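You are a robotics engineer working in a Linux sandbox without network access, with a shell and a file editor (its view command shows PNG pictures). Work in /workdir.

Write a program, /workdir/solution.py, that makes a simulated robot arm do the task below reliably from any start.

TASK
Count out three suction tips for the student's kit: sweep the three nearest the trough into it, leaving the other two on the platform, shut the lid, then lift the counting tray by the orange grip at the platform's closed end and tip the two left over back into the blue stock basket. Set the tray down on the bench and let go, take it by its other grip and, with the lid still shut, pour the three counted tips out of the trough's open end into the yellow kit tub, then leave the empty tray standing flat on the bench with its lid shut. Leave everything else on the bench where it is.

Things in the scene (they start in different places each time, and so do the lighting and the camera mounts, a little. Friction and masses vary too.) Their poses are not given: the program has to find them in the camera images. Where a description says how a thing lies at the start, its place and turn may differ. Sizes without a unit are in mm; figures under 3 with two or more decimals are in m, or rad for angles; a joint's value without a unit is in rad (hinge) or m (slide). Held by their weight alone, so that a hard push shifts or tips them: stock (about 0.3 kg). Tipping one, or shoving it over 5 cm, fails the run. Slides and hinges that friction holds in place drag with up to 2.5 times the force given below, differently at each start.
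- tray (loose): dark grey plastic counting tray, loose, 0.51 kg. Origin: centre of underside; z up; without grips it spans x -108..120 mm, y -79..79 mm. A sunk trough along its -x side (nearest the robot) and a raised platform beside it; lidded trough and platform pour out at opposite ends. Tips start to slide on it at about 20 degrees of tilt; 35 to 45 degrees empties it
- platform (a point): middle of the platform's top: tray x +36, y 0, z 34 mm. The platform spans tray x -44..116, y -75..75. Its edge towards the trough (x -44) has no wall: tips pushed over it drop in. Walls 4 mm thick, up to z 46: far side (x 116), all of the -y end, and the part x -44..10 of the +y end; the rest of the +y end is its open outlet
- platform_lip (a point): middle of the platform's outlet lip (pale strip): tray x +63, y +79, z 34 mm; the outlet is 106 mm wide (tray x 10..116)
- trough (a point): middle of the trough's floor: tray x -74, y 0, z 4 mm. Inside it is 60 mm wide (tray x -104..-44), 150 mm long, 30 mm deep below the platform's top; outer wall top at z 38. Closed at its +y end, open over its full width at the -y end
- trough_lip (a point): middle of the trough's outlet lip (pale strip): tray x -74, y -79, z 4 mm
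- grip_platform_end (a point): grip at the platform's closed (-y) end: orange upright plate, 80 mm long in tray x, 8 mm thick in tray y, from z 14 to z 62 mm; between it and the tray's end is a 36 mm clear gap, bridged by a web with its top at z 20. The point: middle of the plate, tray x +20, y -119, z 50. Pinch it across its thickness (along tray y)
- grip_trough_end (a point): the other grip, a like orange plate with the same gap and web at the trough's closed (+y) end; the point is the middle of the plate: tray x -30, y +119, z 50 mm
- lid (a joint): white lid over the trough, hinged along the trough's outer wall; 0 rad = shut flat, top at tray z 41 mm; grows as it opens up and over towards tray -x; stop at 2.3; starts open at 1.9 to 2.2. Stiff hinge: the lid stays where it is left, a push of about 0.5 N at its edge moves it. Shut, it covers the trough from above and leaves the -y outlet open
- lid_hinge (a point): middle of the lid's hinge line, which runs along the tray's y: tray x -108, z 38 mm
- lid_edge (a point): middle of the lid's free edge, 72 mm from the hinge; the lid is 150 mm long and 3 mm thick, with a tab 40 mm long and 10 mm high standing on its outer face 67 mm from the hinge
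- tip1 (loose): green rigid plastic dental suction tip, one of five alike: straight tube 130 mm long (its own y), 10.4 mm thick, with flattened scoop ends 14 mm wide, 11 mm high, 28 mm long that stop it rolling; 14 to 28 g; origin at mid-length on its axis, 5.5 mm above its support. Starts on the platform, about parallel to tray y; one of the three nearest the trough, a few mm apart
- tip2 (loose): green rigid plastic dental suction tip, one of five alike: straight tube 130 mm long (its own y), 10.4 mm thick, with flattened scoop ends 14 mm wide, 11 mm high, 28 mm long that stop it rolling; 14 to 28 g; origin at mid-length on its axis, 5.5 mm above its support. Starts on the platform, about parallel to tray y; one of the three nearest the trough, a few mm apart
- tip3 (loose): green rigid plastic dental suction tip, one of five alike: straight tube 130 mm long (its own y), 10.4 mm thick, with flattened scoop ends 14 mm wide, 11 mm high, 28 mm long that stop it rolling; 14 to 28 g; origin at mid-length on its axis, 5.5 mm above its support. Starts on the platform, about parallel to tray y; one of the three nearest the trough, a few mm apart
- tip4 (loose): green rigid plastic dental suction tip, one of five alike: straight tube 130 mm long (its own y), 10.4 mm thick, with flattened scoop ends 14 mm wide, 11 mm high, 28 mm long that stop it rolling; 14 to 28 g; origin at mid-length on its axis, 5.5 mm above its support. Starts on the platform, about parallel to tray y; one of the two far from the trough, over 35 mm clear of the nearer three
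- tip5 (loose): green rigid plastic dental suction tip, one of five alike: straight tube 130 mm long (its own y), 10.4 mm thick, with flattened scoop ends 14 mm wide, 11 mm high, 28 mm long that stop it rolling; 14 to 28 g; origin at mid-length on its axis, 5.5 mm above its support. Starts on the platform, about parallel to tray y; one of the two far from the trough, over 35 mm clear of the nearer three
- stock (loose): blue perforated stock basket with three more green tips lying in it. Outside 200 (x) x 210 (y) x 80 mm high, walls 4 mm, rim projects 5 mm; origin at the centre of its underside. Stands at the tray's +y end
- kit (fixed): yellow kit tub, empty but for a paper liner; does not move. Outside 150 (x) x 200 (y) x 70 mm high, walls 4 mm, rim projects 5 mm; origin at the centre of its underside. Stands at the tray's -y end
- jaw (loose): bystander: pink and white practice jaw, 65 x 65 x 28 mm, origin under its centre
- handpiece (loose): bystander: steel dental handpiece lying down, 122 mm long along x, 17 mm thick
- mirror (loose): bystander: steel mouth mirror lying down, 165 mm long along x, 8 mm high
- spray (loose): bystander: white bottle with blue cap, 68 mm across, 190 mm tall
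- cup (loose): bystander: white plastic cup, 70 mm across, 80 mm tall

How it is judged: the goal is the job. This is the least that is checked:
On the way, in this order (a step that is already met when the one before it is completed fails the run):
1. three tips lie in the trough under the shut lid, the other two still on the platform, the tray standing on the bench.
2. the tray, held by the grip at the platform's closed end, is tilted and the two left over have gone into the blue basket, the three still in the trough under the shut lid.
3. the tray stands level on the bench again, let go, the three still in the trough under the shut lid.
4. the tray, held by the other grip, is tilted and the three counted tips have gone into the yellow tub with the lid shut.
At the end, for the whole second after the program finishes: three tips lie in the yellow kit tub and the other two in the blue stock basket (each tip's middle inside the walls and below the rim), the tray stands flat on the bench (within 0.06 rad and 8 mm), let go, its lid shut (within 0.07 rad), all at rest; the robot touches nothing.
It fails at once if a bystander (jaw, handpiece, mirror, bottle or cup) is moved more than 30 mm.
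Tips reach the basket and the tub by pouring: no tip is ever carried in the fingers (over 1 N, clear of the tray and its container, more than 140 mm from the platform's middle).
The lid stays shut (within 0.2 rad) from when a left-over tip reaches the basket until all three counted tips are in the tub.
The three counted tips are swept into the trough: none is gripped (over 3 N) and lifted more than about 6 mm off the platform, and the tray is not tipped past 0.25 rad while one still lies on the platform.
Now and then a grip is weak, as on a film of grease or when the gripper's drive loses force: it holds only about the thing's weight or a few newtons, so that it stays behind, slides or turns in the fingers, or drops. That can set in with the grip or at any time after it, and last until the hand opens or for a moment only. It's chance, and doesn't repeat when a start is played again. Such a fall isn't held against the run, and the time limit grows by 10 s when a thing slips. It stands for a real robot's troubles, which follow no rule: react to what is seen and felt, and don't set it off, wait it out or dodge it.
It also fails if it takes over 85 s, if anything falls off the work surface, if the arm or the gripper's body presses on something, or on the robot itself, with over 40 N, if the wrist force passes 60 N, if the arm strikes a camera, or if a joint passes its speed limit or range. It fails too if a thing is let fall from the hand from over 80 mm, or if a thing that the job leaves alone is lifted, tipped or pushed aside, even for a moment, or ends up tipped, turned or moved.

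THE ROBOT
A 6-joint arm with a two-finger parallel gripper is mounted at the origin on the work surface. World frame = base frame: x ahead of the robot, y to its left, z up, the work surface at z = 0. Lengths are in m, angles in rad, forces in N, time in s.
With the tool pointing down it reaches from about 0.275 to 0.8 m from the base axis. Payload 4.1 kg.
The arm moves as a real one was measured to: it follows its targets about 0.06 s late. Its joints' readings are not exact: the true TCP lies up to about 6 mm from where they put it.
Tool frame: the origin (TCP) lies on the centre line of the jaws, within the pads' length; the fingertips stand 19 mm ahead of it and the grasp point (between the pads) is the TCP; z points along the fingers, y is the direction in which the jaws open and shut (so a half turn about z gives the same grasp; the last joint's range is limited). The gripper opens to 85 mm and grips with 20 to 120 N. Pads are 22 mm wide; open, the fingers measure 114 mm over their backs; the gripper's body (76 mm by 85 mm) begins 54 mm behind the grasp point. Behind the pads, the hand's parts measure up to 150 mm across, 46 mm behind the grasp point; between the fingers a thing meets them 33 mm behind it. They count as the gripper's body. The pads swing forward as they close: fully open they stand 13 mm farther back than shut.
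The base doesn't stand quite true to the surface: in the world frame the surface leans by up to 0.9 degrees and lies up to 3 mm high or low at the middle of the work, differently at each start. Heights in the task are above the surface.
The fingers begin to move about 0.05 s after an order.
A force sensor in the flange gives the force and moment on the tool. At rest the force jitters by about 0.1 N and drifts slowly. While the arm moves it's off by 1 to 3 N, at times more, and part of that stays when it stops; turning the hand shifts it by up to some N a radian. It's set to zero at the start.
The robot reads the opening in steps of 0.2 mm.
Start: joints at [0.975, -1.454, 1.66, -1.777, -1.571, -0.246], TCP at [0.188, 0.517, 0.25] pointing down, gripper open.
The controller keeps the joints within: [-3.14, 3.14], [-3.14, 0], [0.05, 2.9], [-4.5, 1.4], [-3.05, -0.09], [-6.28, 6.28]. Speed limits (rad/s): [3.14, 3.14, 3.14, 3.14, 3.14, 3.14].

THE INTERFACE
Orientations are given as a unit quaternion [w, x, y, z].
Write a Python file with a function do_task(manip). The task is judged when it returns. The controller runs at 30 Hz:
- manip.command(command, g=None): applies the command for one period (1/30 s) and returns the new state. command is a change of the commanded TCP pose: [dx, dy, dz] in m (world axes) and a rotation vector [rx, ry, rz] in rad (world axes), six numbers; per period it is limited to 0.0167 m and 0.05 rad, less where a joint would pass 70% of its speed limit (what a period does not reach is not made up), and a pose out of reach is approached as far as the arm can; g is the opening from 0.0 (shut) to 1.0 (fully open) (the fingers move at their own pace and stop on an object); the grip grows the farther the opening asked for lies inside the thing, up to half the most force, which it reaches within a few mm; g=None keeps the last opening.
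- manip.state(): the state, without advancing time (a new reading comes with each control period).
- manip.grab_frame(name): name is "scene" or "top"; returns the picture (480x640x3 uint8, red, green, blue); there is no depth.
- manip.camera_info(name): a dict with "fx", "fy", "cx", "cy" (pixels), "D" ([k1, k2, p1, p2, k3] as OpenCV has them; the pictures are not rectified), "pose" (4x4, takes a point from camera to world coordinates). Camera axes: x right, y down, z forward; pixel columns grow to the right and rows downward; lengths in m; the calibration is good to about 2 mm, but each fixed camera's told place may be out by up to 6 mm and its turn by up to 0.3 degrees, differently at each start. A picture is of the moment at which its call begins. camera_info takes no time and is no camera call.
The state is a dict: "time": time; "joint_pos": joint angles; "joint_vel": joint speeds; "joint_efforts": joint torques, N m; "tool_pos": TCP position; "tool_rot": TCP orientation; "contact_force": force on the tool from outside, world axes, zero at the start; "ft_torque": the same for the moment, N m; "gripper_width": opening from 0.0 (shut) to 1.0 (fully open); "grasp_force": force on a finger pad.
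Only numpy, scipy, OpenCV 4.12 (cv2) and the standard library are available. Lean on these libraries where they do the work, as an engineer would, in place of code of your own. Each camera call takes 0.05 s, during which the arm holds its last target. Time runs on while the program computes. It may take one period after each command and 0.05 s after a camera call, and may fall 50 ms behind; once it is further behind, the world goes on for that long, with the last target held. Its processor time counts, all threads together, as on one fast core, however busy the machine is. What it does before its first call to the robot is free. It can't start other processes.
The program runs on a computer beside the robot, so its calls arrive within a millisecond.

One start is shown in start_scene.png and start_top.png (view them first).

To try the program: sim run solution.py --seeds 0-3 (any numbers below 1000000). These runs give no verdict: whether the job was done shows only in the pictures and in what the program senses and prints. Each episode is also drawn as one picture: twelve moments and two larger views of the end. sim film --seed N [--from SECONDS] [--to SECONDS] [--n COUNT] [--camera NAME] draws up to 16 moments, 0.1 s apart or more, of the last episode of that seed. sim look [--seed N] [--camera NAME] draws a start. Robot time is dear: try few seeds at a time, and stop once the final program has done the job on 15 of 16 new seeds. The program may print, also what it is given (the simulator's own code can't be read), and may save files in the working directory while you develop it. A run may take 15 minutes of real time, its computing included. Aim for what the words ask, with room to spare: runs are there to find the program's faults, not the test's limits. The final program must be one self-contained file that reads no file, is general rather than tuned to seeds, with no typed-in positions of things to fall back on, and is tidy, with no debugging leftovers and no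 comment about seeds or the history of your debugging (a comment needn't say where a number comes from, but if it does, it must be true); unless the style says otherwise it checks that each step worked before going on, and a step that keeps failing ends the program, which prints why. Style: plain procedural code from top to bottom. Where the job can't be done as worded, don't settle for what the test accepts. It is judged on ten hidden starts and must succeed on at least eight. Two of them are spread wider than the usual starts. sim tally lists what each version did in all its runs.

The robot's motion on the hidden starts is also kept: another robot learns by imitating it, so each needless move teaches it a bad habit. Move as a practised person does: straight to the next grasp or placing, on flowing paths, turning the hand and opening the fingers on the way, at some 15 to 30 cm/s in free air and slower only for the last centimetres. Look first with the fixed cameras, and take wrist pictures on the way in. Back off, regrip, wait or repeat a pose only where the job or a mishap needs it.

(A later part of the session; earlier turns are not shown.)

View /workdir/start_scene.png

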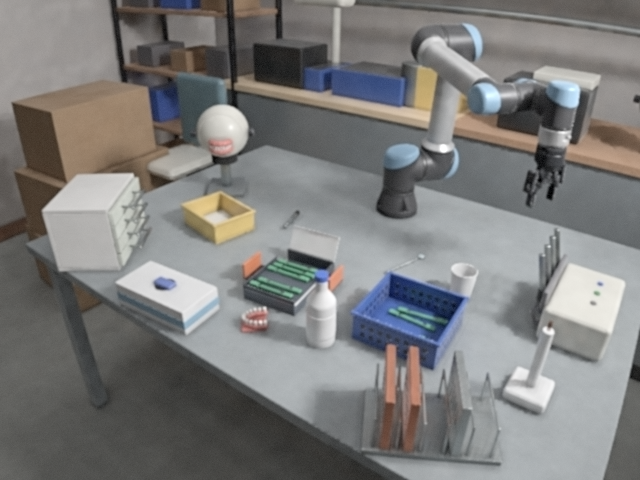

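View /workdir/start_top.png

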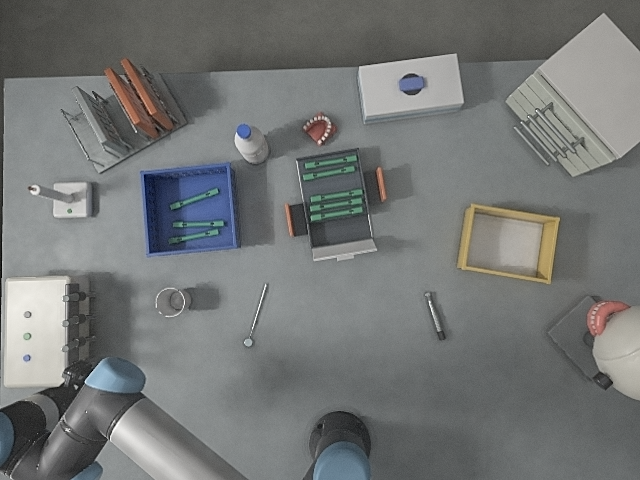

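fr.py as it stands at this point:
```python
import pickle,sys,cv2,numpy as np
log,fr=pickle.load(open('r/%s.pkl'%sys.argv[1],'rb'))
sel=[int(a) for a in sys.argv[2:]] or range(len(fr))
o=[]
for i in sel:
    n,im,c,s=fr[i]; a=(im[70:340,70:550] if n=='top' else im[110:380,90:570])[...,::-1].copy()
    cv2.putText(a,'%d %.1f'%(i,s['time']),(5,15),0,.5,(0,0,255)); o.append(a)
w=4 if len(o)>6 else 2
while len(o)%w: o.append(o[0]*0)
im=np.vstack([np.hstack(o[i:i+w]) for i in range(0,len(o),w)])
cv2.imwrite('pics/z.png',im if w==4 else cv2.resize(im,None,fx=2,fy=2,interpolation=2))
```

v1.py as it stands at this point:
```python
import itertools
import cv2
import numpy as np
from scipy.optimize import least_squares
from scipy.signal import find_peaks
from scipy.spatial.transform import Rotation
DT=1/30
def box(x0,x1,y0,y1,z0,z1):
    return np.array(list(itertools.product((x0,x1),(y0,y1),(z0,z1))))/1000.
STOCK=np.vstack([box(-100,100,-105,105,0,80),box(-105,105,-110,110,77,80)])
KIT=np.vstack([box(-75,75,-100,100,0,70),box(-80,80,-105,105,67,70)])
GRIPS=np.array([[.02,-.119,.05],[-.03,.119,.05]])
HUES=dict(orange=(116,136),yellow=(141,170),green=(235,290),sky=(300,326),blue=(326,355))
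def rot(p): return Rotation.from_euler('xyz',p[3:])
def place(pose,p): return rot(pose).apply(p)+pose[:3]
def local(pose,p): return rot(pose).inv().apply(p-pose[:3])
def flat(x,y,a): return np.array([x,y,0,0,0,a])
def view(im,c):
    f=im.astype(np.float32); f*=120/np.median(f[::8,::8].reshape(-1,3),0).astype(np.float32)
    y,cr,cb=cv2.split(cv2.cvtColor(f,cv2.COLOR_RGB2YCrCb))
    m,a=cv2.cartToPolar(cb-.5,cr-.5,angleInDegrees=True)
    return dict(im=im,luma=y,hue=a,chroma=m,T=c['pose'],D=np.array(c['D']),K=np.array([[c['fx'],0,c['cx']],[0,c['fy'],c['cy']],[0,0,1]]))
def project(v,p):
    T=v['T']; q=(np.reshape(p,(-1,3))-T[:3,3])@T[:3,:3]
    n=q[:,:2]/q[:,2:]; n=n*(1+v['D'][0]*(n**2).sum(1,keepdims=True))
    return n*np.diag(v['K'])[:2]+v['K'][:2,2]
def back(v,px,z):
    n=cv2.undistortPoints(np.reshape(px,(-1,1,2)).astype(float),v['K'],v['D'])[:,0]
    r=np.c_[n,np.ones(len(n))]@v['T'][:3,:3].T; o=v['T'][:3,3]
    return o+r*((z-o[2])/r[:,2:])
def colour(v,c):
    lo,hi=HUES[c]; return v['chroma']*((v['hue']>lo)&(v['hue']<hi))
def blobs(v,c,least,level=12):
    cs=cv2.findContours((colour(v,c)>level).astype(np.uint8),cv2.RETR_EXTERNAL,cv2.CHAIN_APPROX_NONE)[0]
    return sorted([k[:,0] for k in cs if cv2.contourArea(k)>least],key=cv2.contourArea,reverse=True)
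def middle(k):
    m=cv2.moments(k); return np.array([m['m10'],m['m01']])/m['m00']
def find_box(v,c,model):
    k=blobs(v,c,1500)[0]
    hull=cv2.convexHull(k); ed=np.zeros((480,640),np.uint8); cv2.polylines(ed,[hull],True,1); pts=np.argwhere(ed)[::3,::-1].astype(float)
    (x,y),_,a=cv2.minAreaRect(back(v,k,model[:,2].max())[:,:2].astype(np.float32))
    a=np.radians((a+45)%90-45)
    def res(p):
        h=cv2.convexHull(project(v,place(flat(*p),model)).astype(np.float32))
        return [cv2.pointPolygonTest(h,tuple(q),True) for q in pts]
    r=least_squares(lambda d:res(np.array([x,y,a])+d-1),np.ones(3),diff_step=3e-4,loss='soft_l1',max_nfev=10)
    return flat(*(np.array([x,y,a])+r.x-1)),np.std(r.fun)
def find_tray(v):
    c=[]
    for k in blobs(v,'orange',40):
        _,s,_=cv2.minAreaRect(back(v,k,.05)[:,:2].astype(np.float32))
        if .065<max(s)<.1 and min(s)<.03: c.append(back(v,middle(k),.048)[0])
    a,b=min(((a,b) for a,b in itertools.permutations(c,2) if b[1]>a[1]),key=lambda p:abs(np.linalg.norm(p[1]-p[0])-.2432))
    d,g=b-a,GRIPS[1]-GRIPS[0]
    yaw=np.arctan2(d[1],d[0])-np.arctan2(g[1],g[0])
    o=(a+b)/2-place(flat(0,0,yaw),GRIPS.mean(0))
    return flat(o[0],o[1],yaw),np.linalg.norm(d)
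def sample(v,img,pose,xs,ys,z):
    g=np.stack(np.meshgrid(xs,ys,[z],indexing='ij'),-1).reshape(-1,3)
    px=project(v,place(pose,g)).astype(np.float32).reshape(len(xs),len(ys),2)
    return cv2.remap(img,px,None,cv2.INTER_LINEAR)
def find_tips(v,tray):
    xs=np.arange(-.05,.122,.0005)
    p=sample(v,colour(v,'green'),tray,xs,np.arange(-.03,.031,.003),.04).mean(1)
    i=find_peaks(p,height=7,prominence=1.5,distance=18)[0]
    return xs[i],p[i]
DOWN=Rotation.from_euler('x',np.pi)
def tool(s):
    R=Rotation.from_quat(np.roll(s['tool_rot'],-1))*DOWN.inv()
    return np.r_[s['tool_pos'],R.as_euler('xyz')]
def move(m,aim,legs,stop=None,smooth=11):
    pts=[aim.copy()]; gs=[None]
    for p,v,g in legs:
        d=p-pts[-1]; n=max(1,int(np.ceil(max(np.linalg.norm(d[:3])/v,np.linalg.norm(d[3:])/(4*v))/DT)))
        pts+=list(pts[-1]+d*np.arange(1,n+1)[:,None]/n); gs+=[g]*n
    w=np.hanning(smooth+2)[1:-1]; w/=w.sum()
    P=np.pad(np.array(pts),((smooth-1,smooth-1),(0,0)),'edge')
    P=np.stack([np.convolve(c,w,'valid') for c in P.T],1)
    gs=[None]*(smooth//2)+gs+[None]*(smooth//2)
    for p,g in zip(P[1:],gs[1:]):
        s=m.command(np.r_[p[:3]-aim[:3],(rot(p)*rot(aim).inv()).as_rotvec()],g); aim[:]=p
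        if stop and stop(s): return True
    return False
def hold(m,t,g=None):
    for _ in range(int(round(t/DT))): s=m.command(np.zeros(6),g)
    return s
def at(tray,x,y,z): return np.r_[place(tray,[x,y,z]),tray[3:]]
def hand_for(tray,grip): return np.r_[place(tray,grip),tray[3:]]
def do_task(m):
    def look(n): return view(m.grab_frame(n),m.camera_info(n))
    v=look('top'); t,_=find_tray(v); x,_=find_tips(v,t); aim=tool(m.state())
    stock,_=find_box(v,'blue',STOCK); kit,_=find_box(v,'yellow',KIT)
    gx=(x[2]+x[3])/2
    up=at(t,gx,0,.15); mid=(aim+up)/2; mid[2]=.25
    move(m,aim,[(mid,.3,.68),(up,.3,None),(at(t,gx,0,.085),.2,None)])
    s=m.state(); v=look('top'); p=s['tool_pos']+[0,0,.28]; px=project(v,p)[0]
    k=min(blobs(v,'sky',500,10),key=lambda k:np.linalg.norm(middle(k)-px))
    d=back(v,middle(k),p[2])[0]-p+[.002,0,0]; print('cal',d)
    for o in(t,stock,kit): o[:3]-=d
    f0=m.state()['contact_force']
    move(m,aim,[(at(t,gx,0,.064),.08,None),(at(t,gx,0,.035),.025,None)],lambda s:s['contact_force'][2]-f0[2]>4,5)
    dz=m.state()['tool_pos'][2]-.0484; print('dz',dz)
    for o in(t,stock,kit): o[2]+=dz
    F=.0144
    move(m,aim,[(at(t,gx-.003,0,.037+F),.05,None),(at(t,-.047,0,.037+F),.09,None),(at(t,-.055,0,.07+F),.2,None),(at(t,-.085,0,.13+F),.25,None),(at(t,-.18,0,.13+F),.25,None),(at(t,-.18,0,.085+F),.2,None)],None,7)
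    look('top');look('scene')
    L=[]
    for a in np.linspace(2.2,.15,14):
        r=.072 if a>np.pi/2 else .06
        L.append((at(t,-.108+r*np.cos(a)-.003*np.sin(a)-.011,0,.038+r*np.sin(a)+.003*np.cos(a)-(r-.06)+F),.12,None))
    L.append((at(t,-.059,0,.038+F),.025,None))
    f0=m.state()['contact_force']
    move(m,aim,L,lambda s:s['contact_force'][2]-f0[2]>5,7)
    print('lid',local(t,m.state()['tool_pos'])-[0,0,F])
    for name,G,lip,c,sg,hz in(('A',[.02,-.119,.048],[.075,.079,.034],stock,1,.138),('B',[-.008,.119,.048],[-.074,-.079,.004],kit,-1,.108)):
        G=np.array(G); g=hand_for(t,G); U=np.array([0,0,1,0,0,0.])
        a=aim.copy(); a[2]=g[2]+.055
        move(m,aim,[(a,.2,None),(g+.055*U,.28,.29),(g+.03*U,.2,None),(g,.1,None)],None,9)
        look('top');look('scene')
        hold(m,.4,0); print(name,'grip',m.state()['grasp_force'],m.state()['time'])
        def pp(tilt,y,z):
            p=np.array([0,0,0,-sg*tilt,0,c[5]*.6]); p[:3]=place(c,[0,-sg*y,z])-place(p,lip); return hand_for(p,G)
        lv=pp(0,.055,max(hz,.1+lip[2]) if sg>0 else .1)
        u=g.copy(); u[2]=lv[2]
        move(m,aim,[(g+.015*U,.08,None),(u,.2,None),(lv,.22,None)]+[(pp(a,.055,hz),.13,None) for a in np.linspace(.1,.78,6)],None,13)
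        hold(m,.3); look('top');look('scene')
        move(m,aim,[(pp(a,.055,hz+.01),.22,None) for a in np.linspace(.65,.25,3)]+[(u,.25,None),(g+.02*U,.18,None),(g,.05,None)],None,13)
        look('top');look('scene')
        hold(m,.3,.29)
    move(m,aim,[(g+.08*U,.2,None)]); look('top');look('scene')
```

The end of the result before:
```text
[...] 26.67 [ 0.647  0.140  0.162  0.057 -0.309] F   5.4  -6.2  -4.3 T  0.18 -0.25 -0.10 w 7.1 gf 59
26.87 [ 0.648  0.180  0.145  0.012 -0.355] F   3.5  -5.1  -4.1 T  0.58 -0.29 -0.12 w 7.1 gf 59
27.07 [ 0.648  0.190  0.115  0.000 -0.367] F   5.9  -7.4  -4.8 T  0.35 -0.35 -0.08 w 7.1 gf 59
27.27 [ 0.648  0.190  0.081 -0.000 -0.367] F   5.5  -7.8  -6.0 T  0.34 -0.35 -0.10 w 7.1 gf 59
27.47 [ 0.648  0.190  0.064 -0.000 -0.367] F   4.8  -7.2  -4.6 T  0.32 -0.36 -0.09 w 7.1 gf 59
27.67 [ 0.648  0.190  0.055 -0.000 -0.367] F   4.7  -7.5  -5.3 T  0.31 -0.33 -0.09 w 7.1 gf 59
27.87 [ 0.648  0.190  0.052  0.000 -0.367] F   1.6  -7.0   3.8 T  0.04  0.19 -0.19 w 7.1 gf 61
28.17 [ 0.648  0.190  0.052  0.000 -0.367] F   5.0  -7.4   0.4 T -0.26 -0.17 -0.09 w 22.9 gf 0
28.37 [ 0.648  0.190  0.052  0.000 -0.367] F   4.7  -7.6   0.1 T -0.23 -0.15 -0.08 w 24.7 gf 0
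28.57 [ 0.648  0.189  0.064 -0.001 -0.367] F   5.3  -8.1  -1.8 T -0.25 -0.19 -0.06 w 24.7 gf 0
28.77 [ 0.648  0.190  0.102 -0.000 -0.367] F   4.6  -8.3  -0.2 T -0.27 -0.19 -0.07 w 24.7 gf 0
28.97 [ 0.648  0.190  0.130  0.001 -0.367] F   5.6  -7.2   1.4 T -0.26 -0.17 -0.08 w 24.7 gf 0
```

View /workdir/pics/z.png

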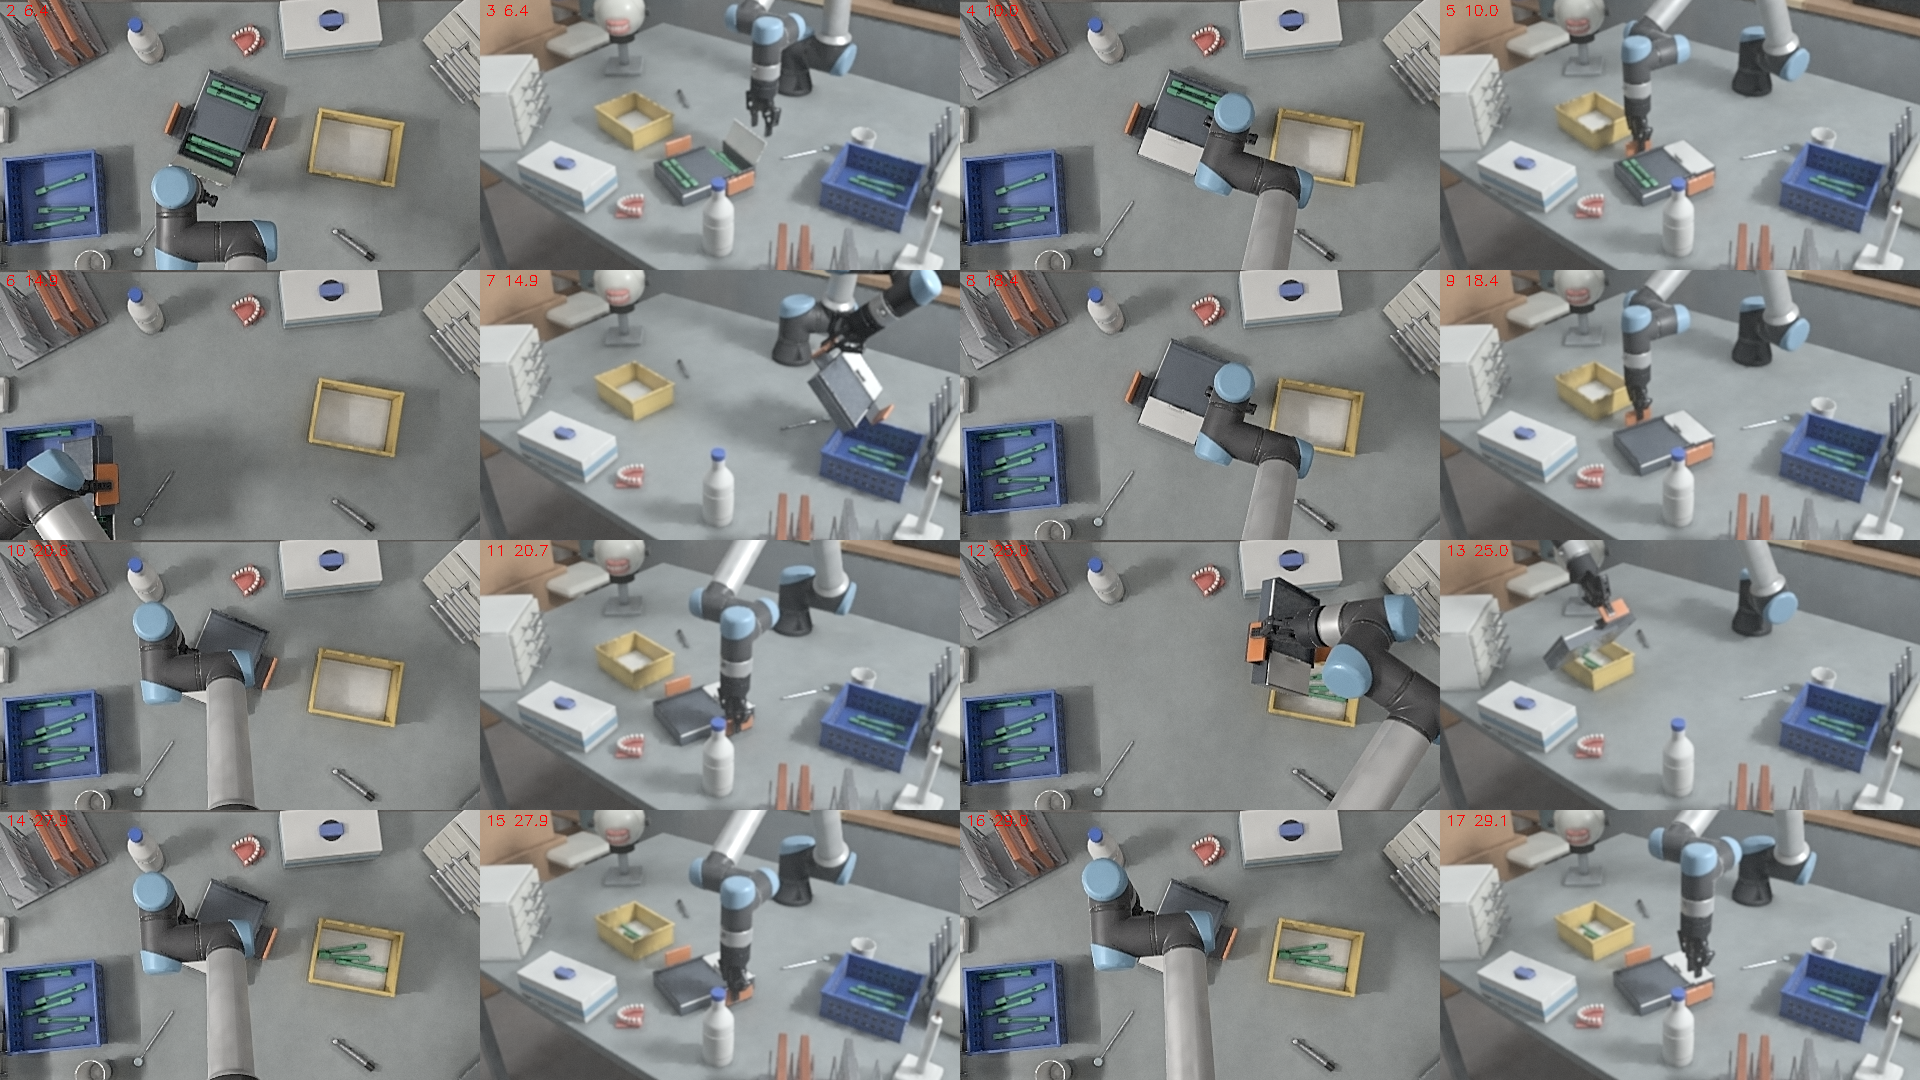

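```bash
cd /workdir; python3 fr.py 42170 2 7 13 14 18 19;cp pics/z.png pics/z1.png; python3 fr.py 15058 2 5 13 14 18 19; sim tally; sim film --seed 1 --from 22.9 --to 25.3 --n 16 --camera scene; sim film --seed 1 --from 12.8 --to 14.6 --n 16 --camera scene
```

View /workdir/pics/z1.png

View /workdir/pics/z.png

```text
version 1, grab.py: 2 runs, on seeds 0-1; peak wrist force 0 N, highest fall 0 mm, largest shift of a thing to be left alone 0 mm
version 2, grab.py: 14 runs, on seeds 2-15; peak wrist force 0 N, highest fall 0 mm, largest shift of a thing to be left alone 0 mm
version 3, probe.py: 8 runs, on seeds 0-7; peak wrist force 32 N, highest fall 0 mm, largest shift of a thing to be left alone 0 mm
version 4, dev.py: 3 runs, on seeds 0-2; peak wrist force 31 N, highest fall 54 mm, largest shift of a thing to be left alone 0 mm
The program as it stands hasn't run.
picture: /workdir/pics/part_0_1.png
picture: /workdir/pics/part_1_1.png
```

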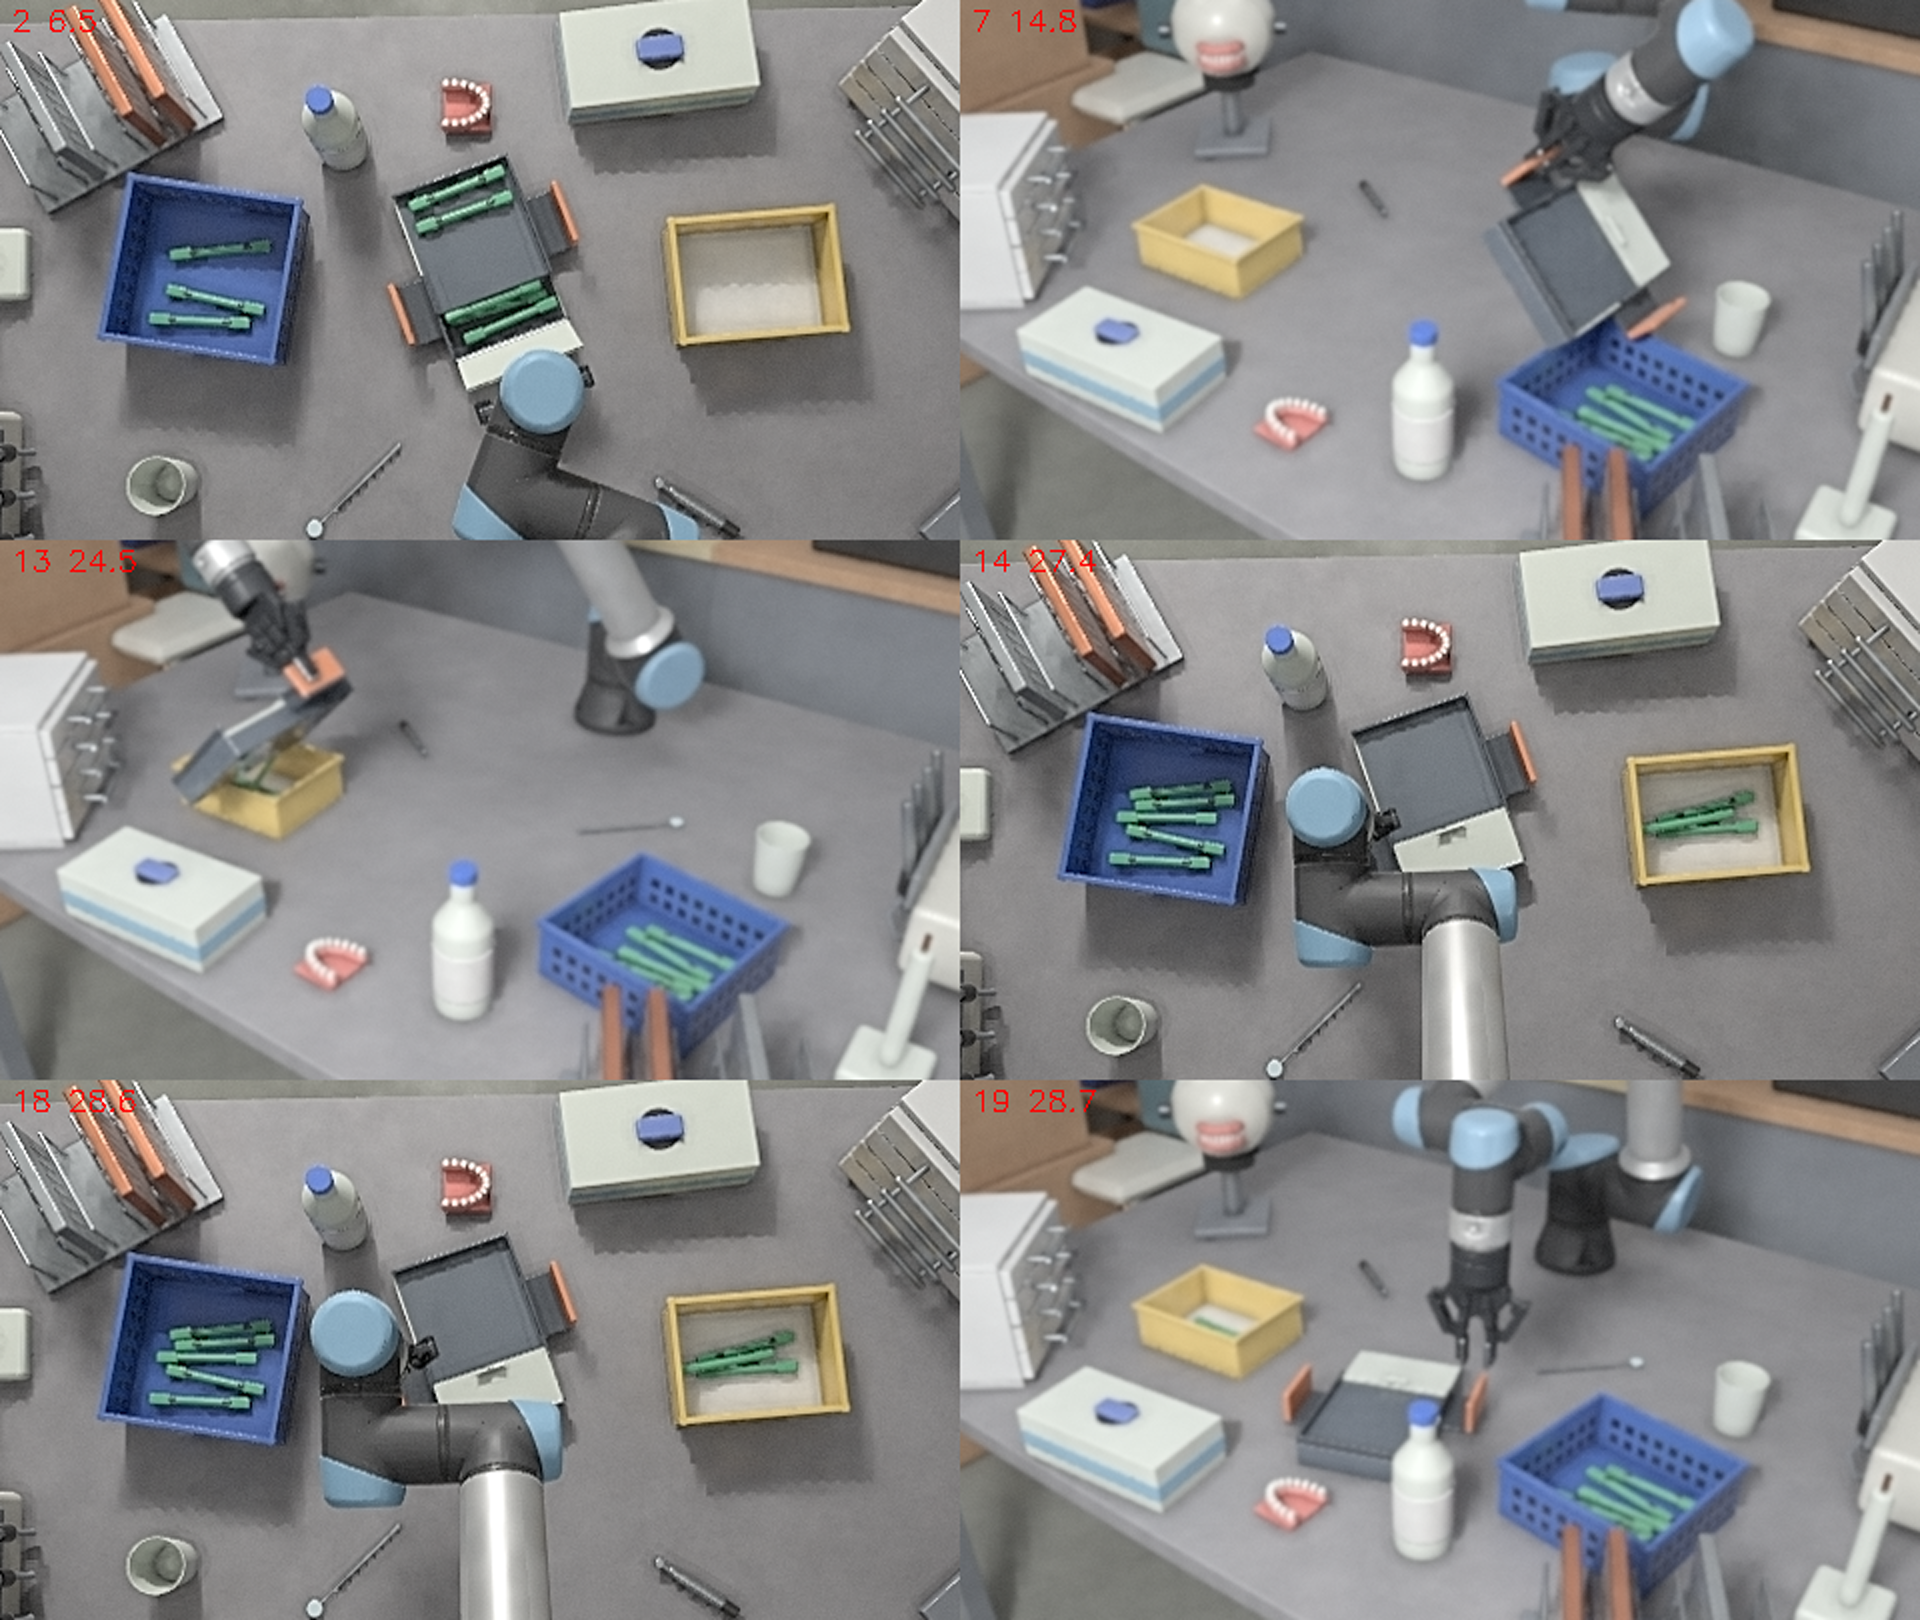

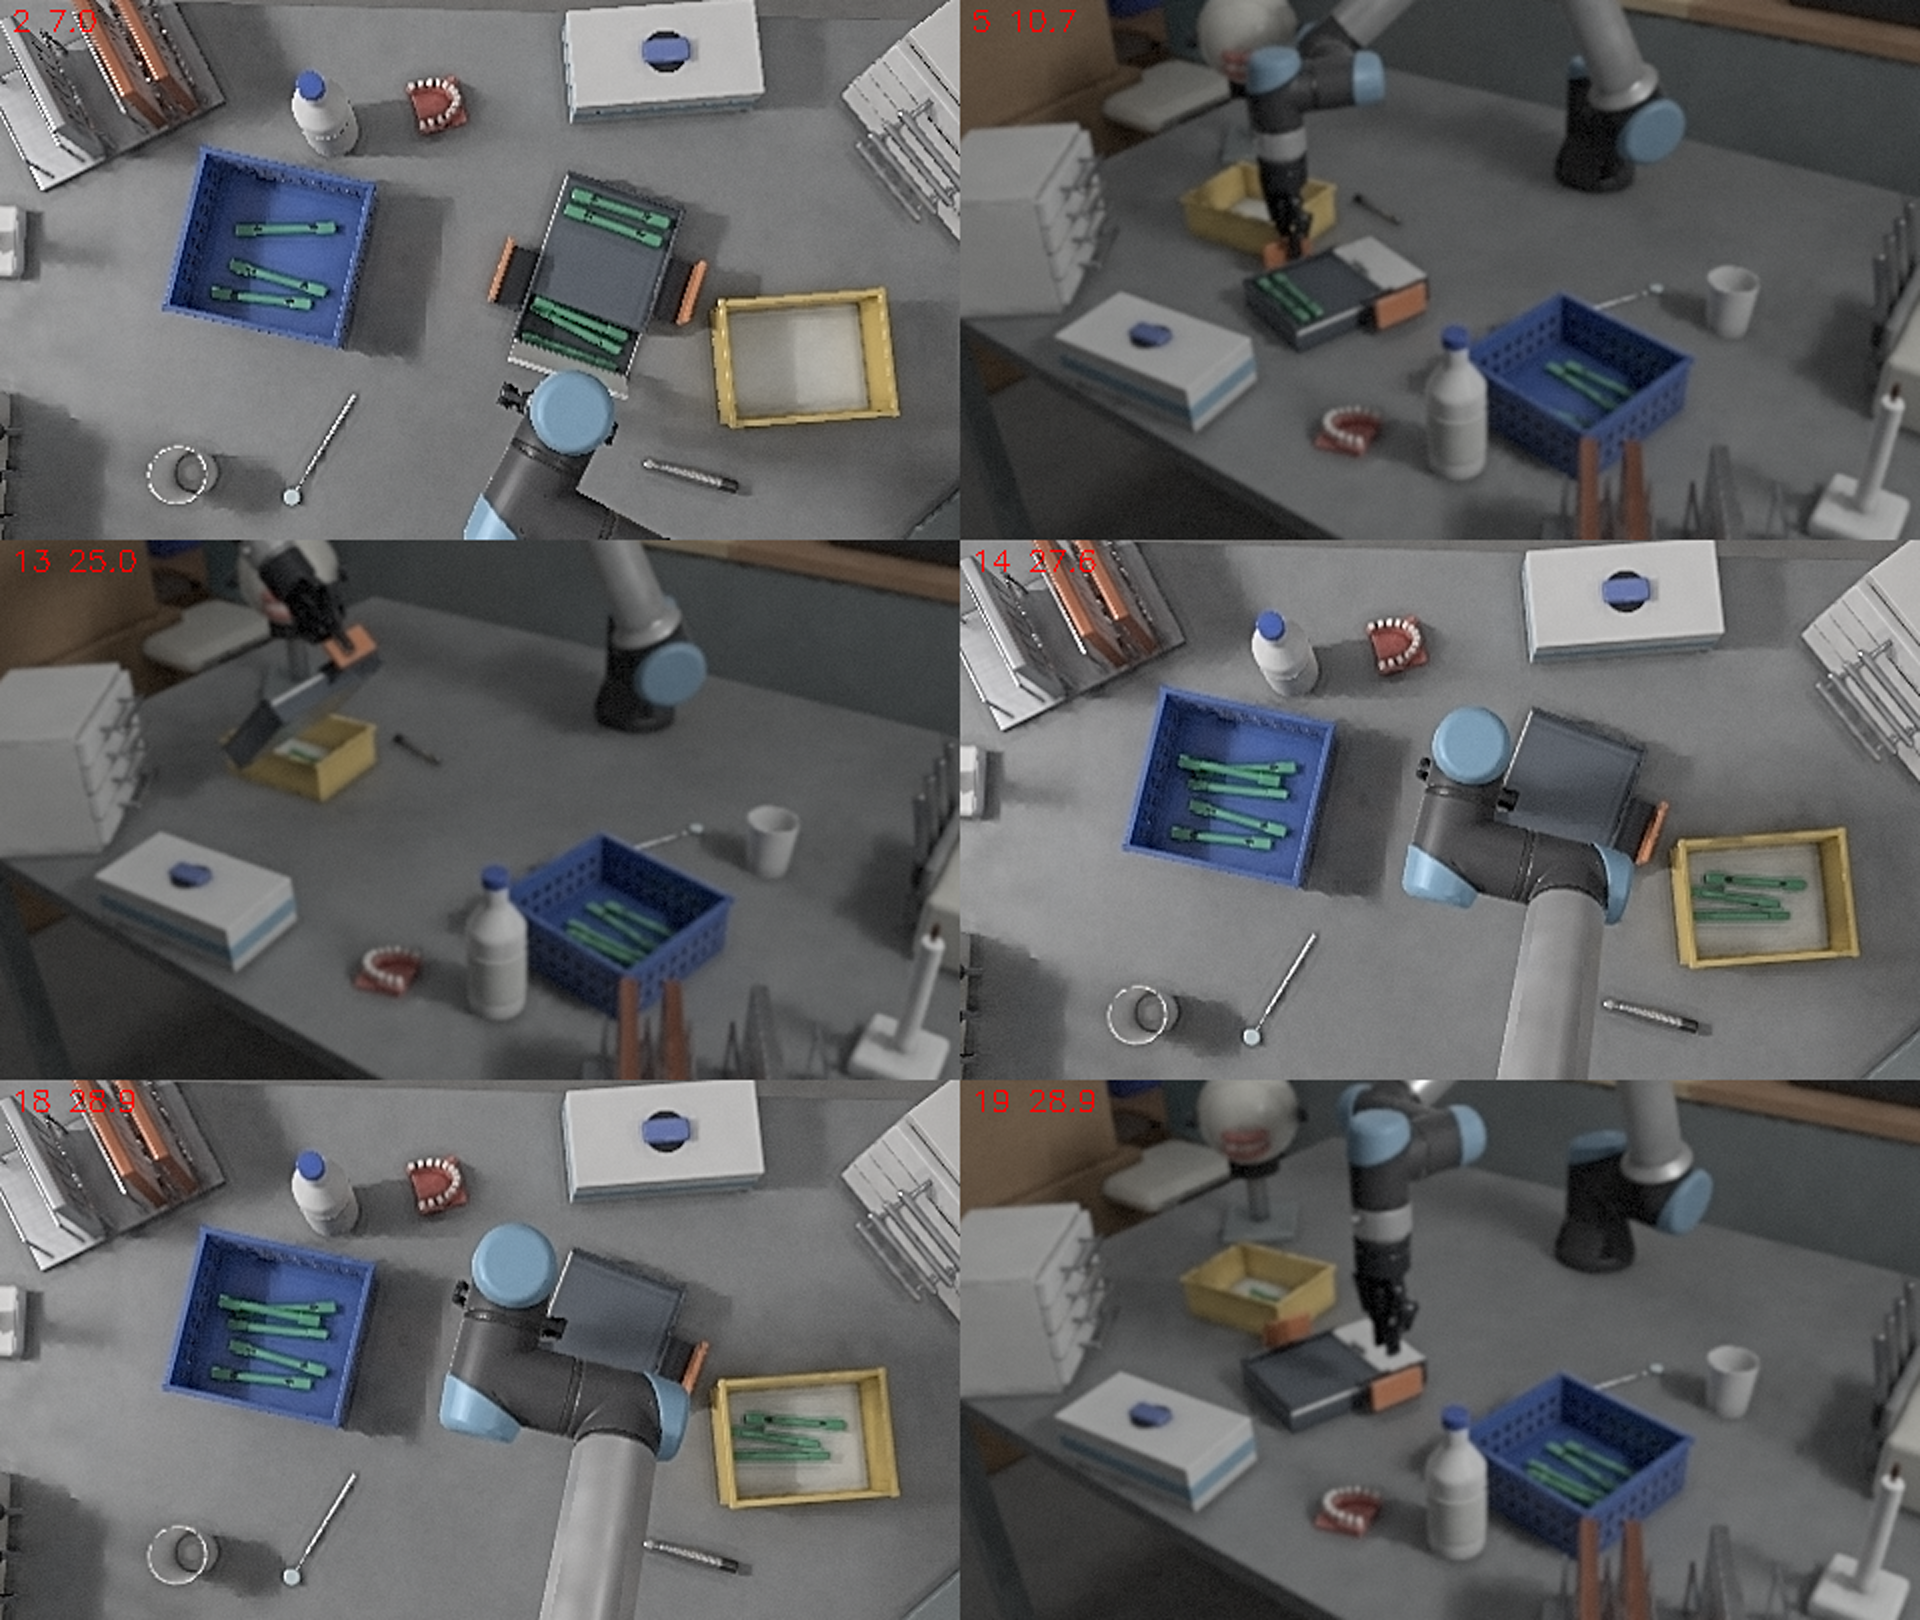

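```bash
cd /workdir; sed "s/^    for name,G,lip/    return\n    for name,G,lip/" v1.py > dev.py; sim run dev.py --seeds 0-2 | grep -c ran;  sed "s/^        hold(m,.3,.29)/        hold(m,.3,.29); return/" v1.py > dev.py; sim run dev.py --seeds 1 | grep -c ran; sim tally
```

View /workdir/pics/part_0_1.png

```text
3
1
version 1, grab.py: 2 runs, on seeds 0-1; peak wrist force 0 N, highest fall 0 mm, largest shift of a thing to be left alone 0 mm
version 2, grab.py: 14 runs, on seeds 2-15; peak wrist force 0 N, highest fall 0 mm, largest shift of a thing to be left alone 0 mm
version 3, probe.py: 8 runs, on seeds 0-7; peak wrist force 32 N, highest fall 0 mm, largest shift of a thing to be left alone 0 mm
version 4, dev.py: 3 runs, on seeds 0-2; peak wrist force 31 N, highest fall 54 mm, largest shift of a thing to be left alone 0 mm
version 5, dev.py: 3 runs, on seeds 0-2; peak wrist force 34 N, highest fall 14 mm, largest shift of a thing to be left alone 0 mm
version 6, dev.py: 1 runs, on seeds 1; peak wrist force 31 N, highest fall 39 mm, largest shift of a thing to be left alone 0 mm
The program as it stands hasn't run.
```

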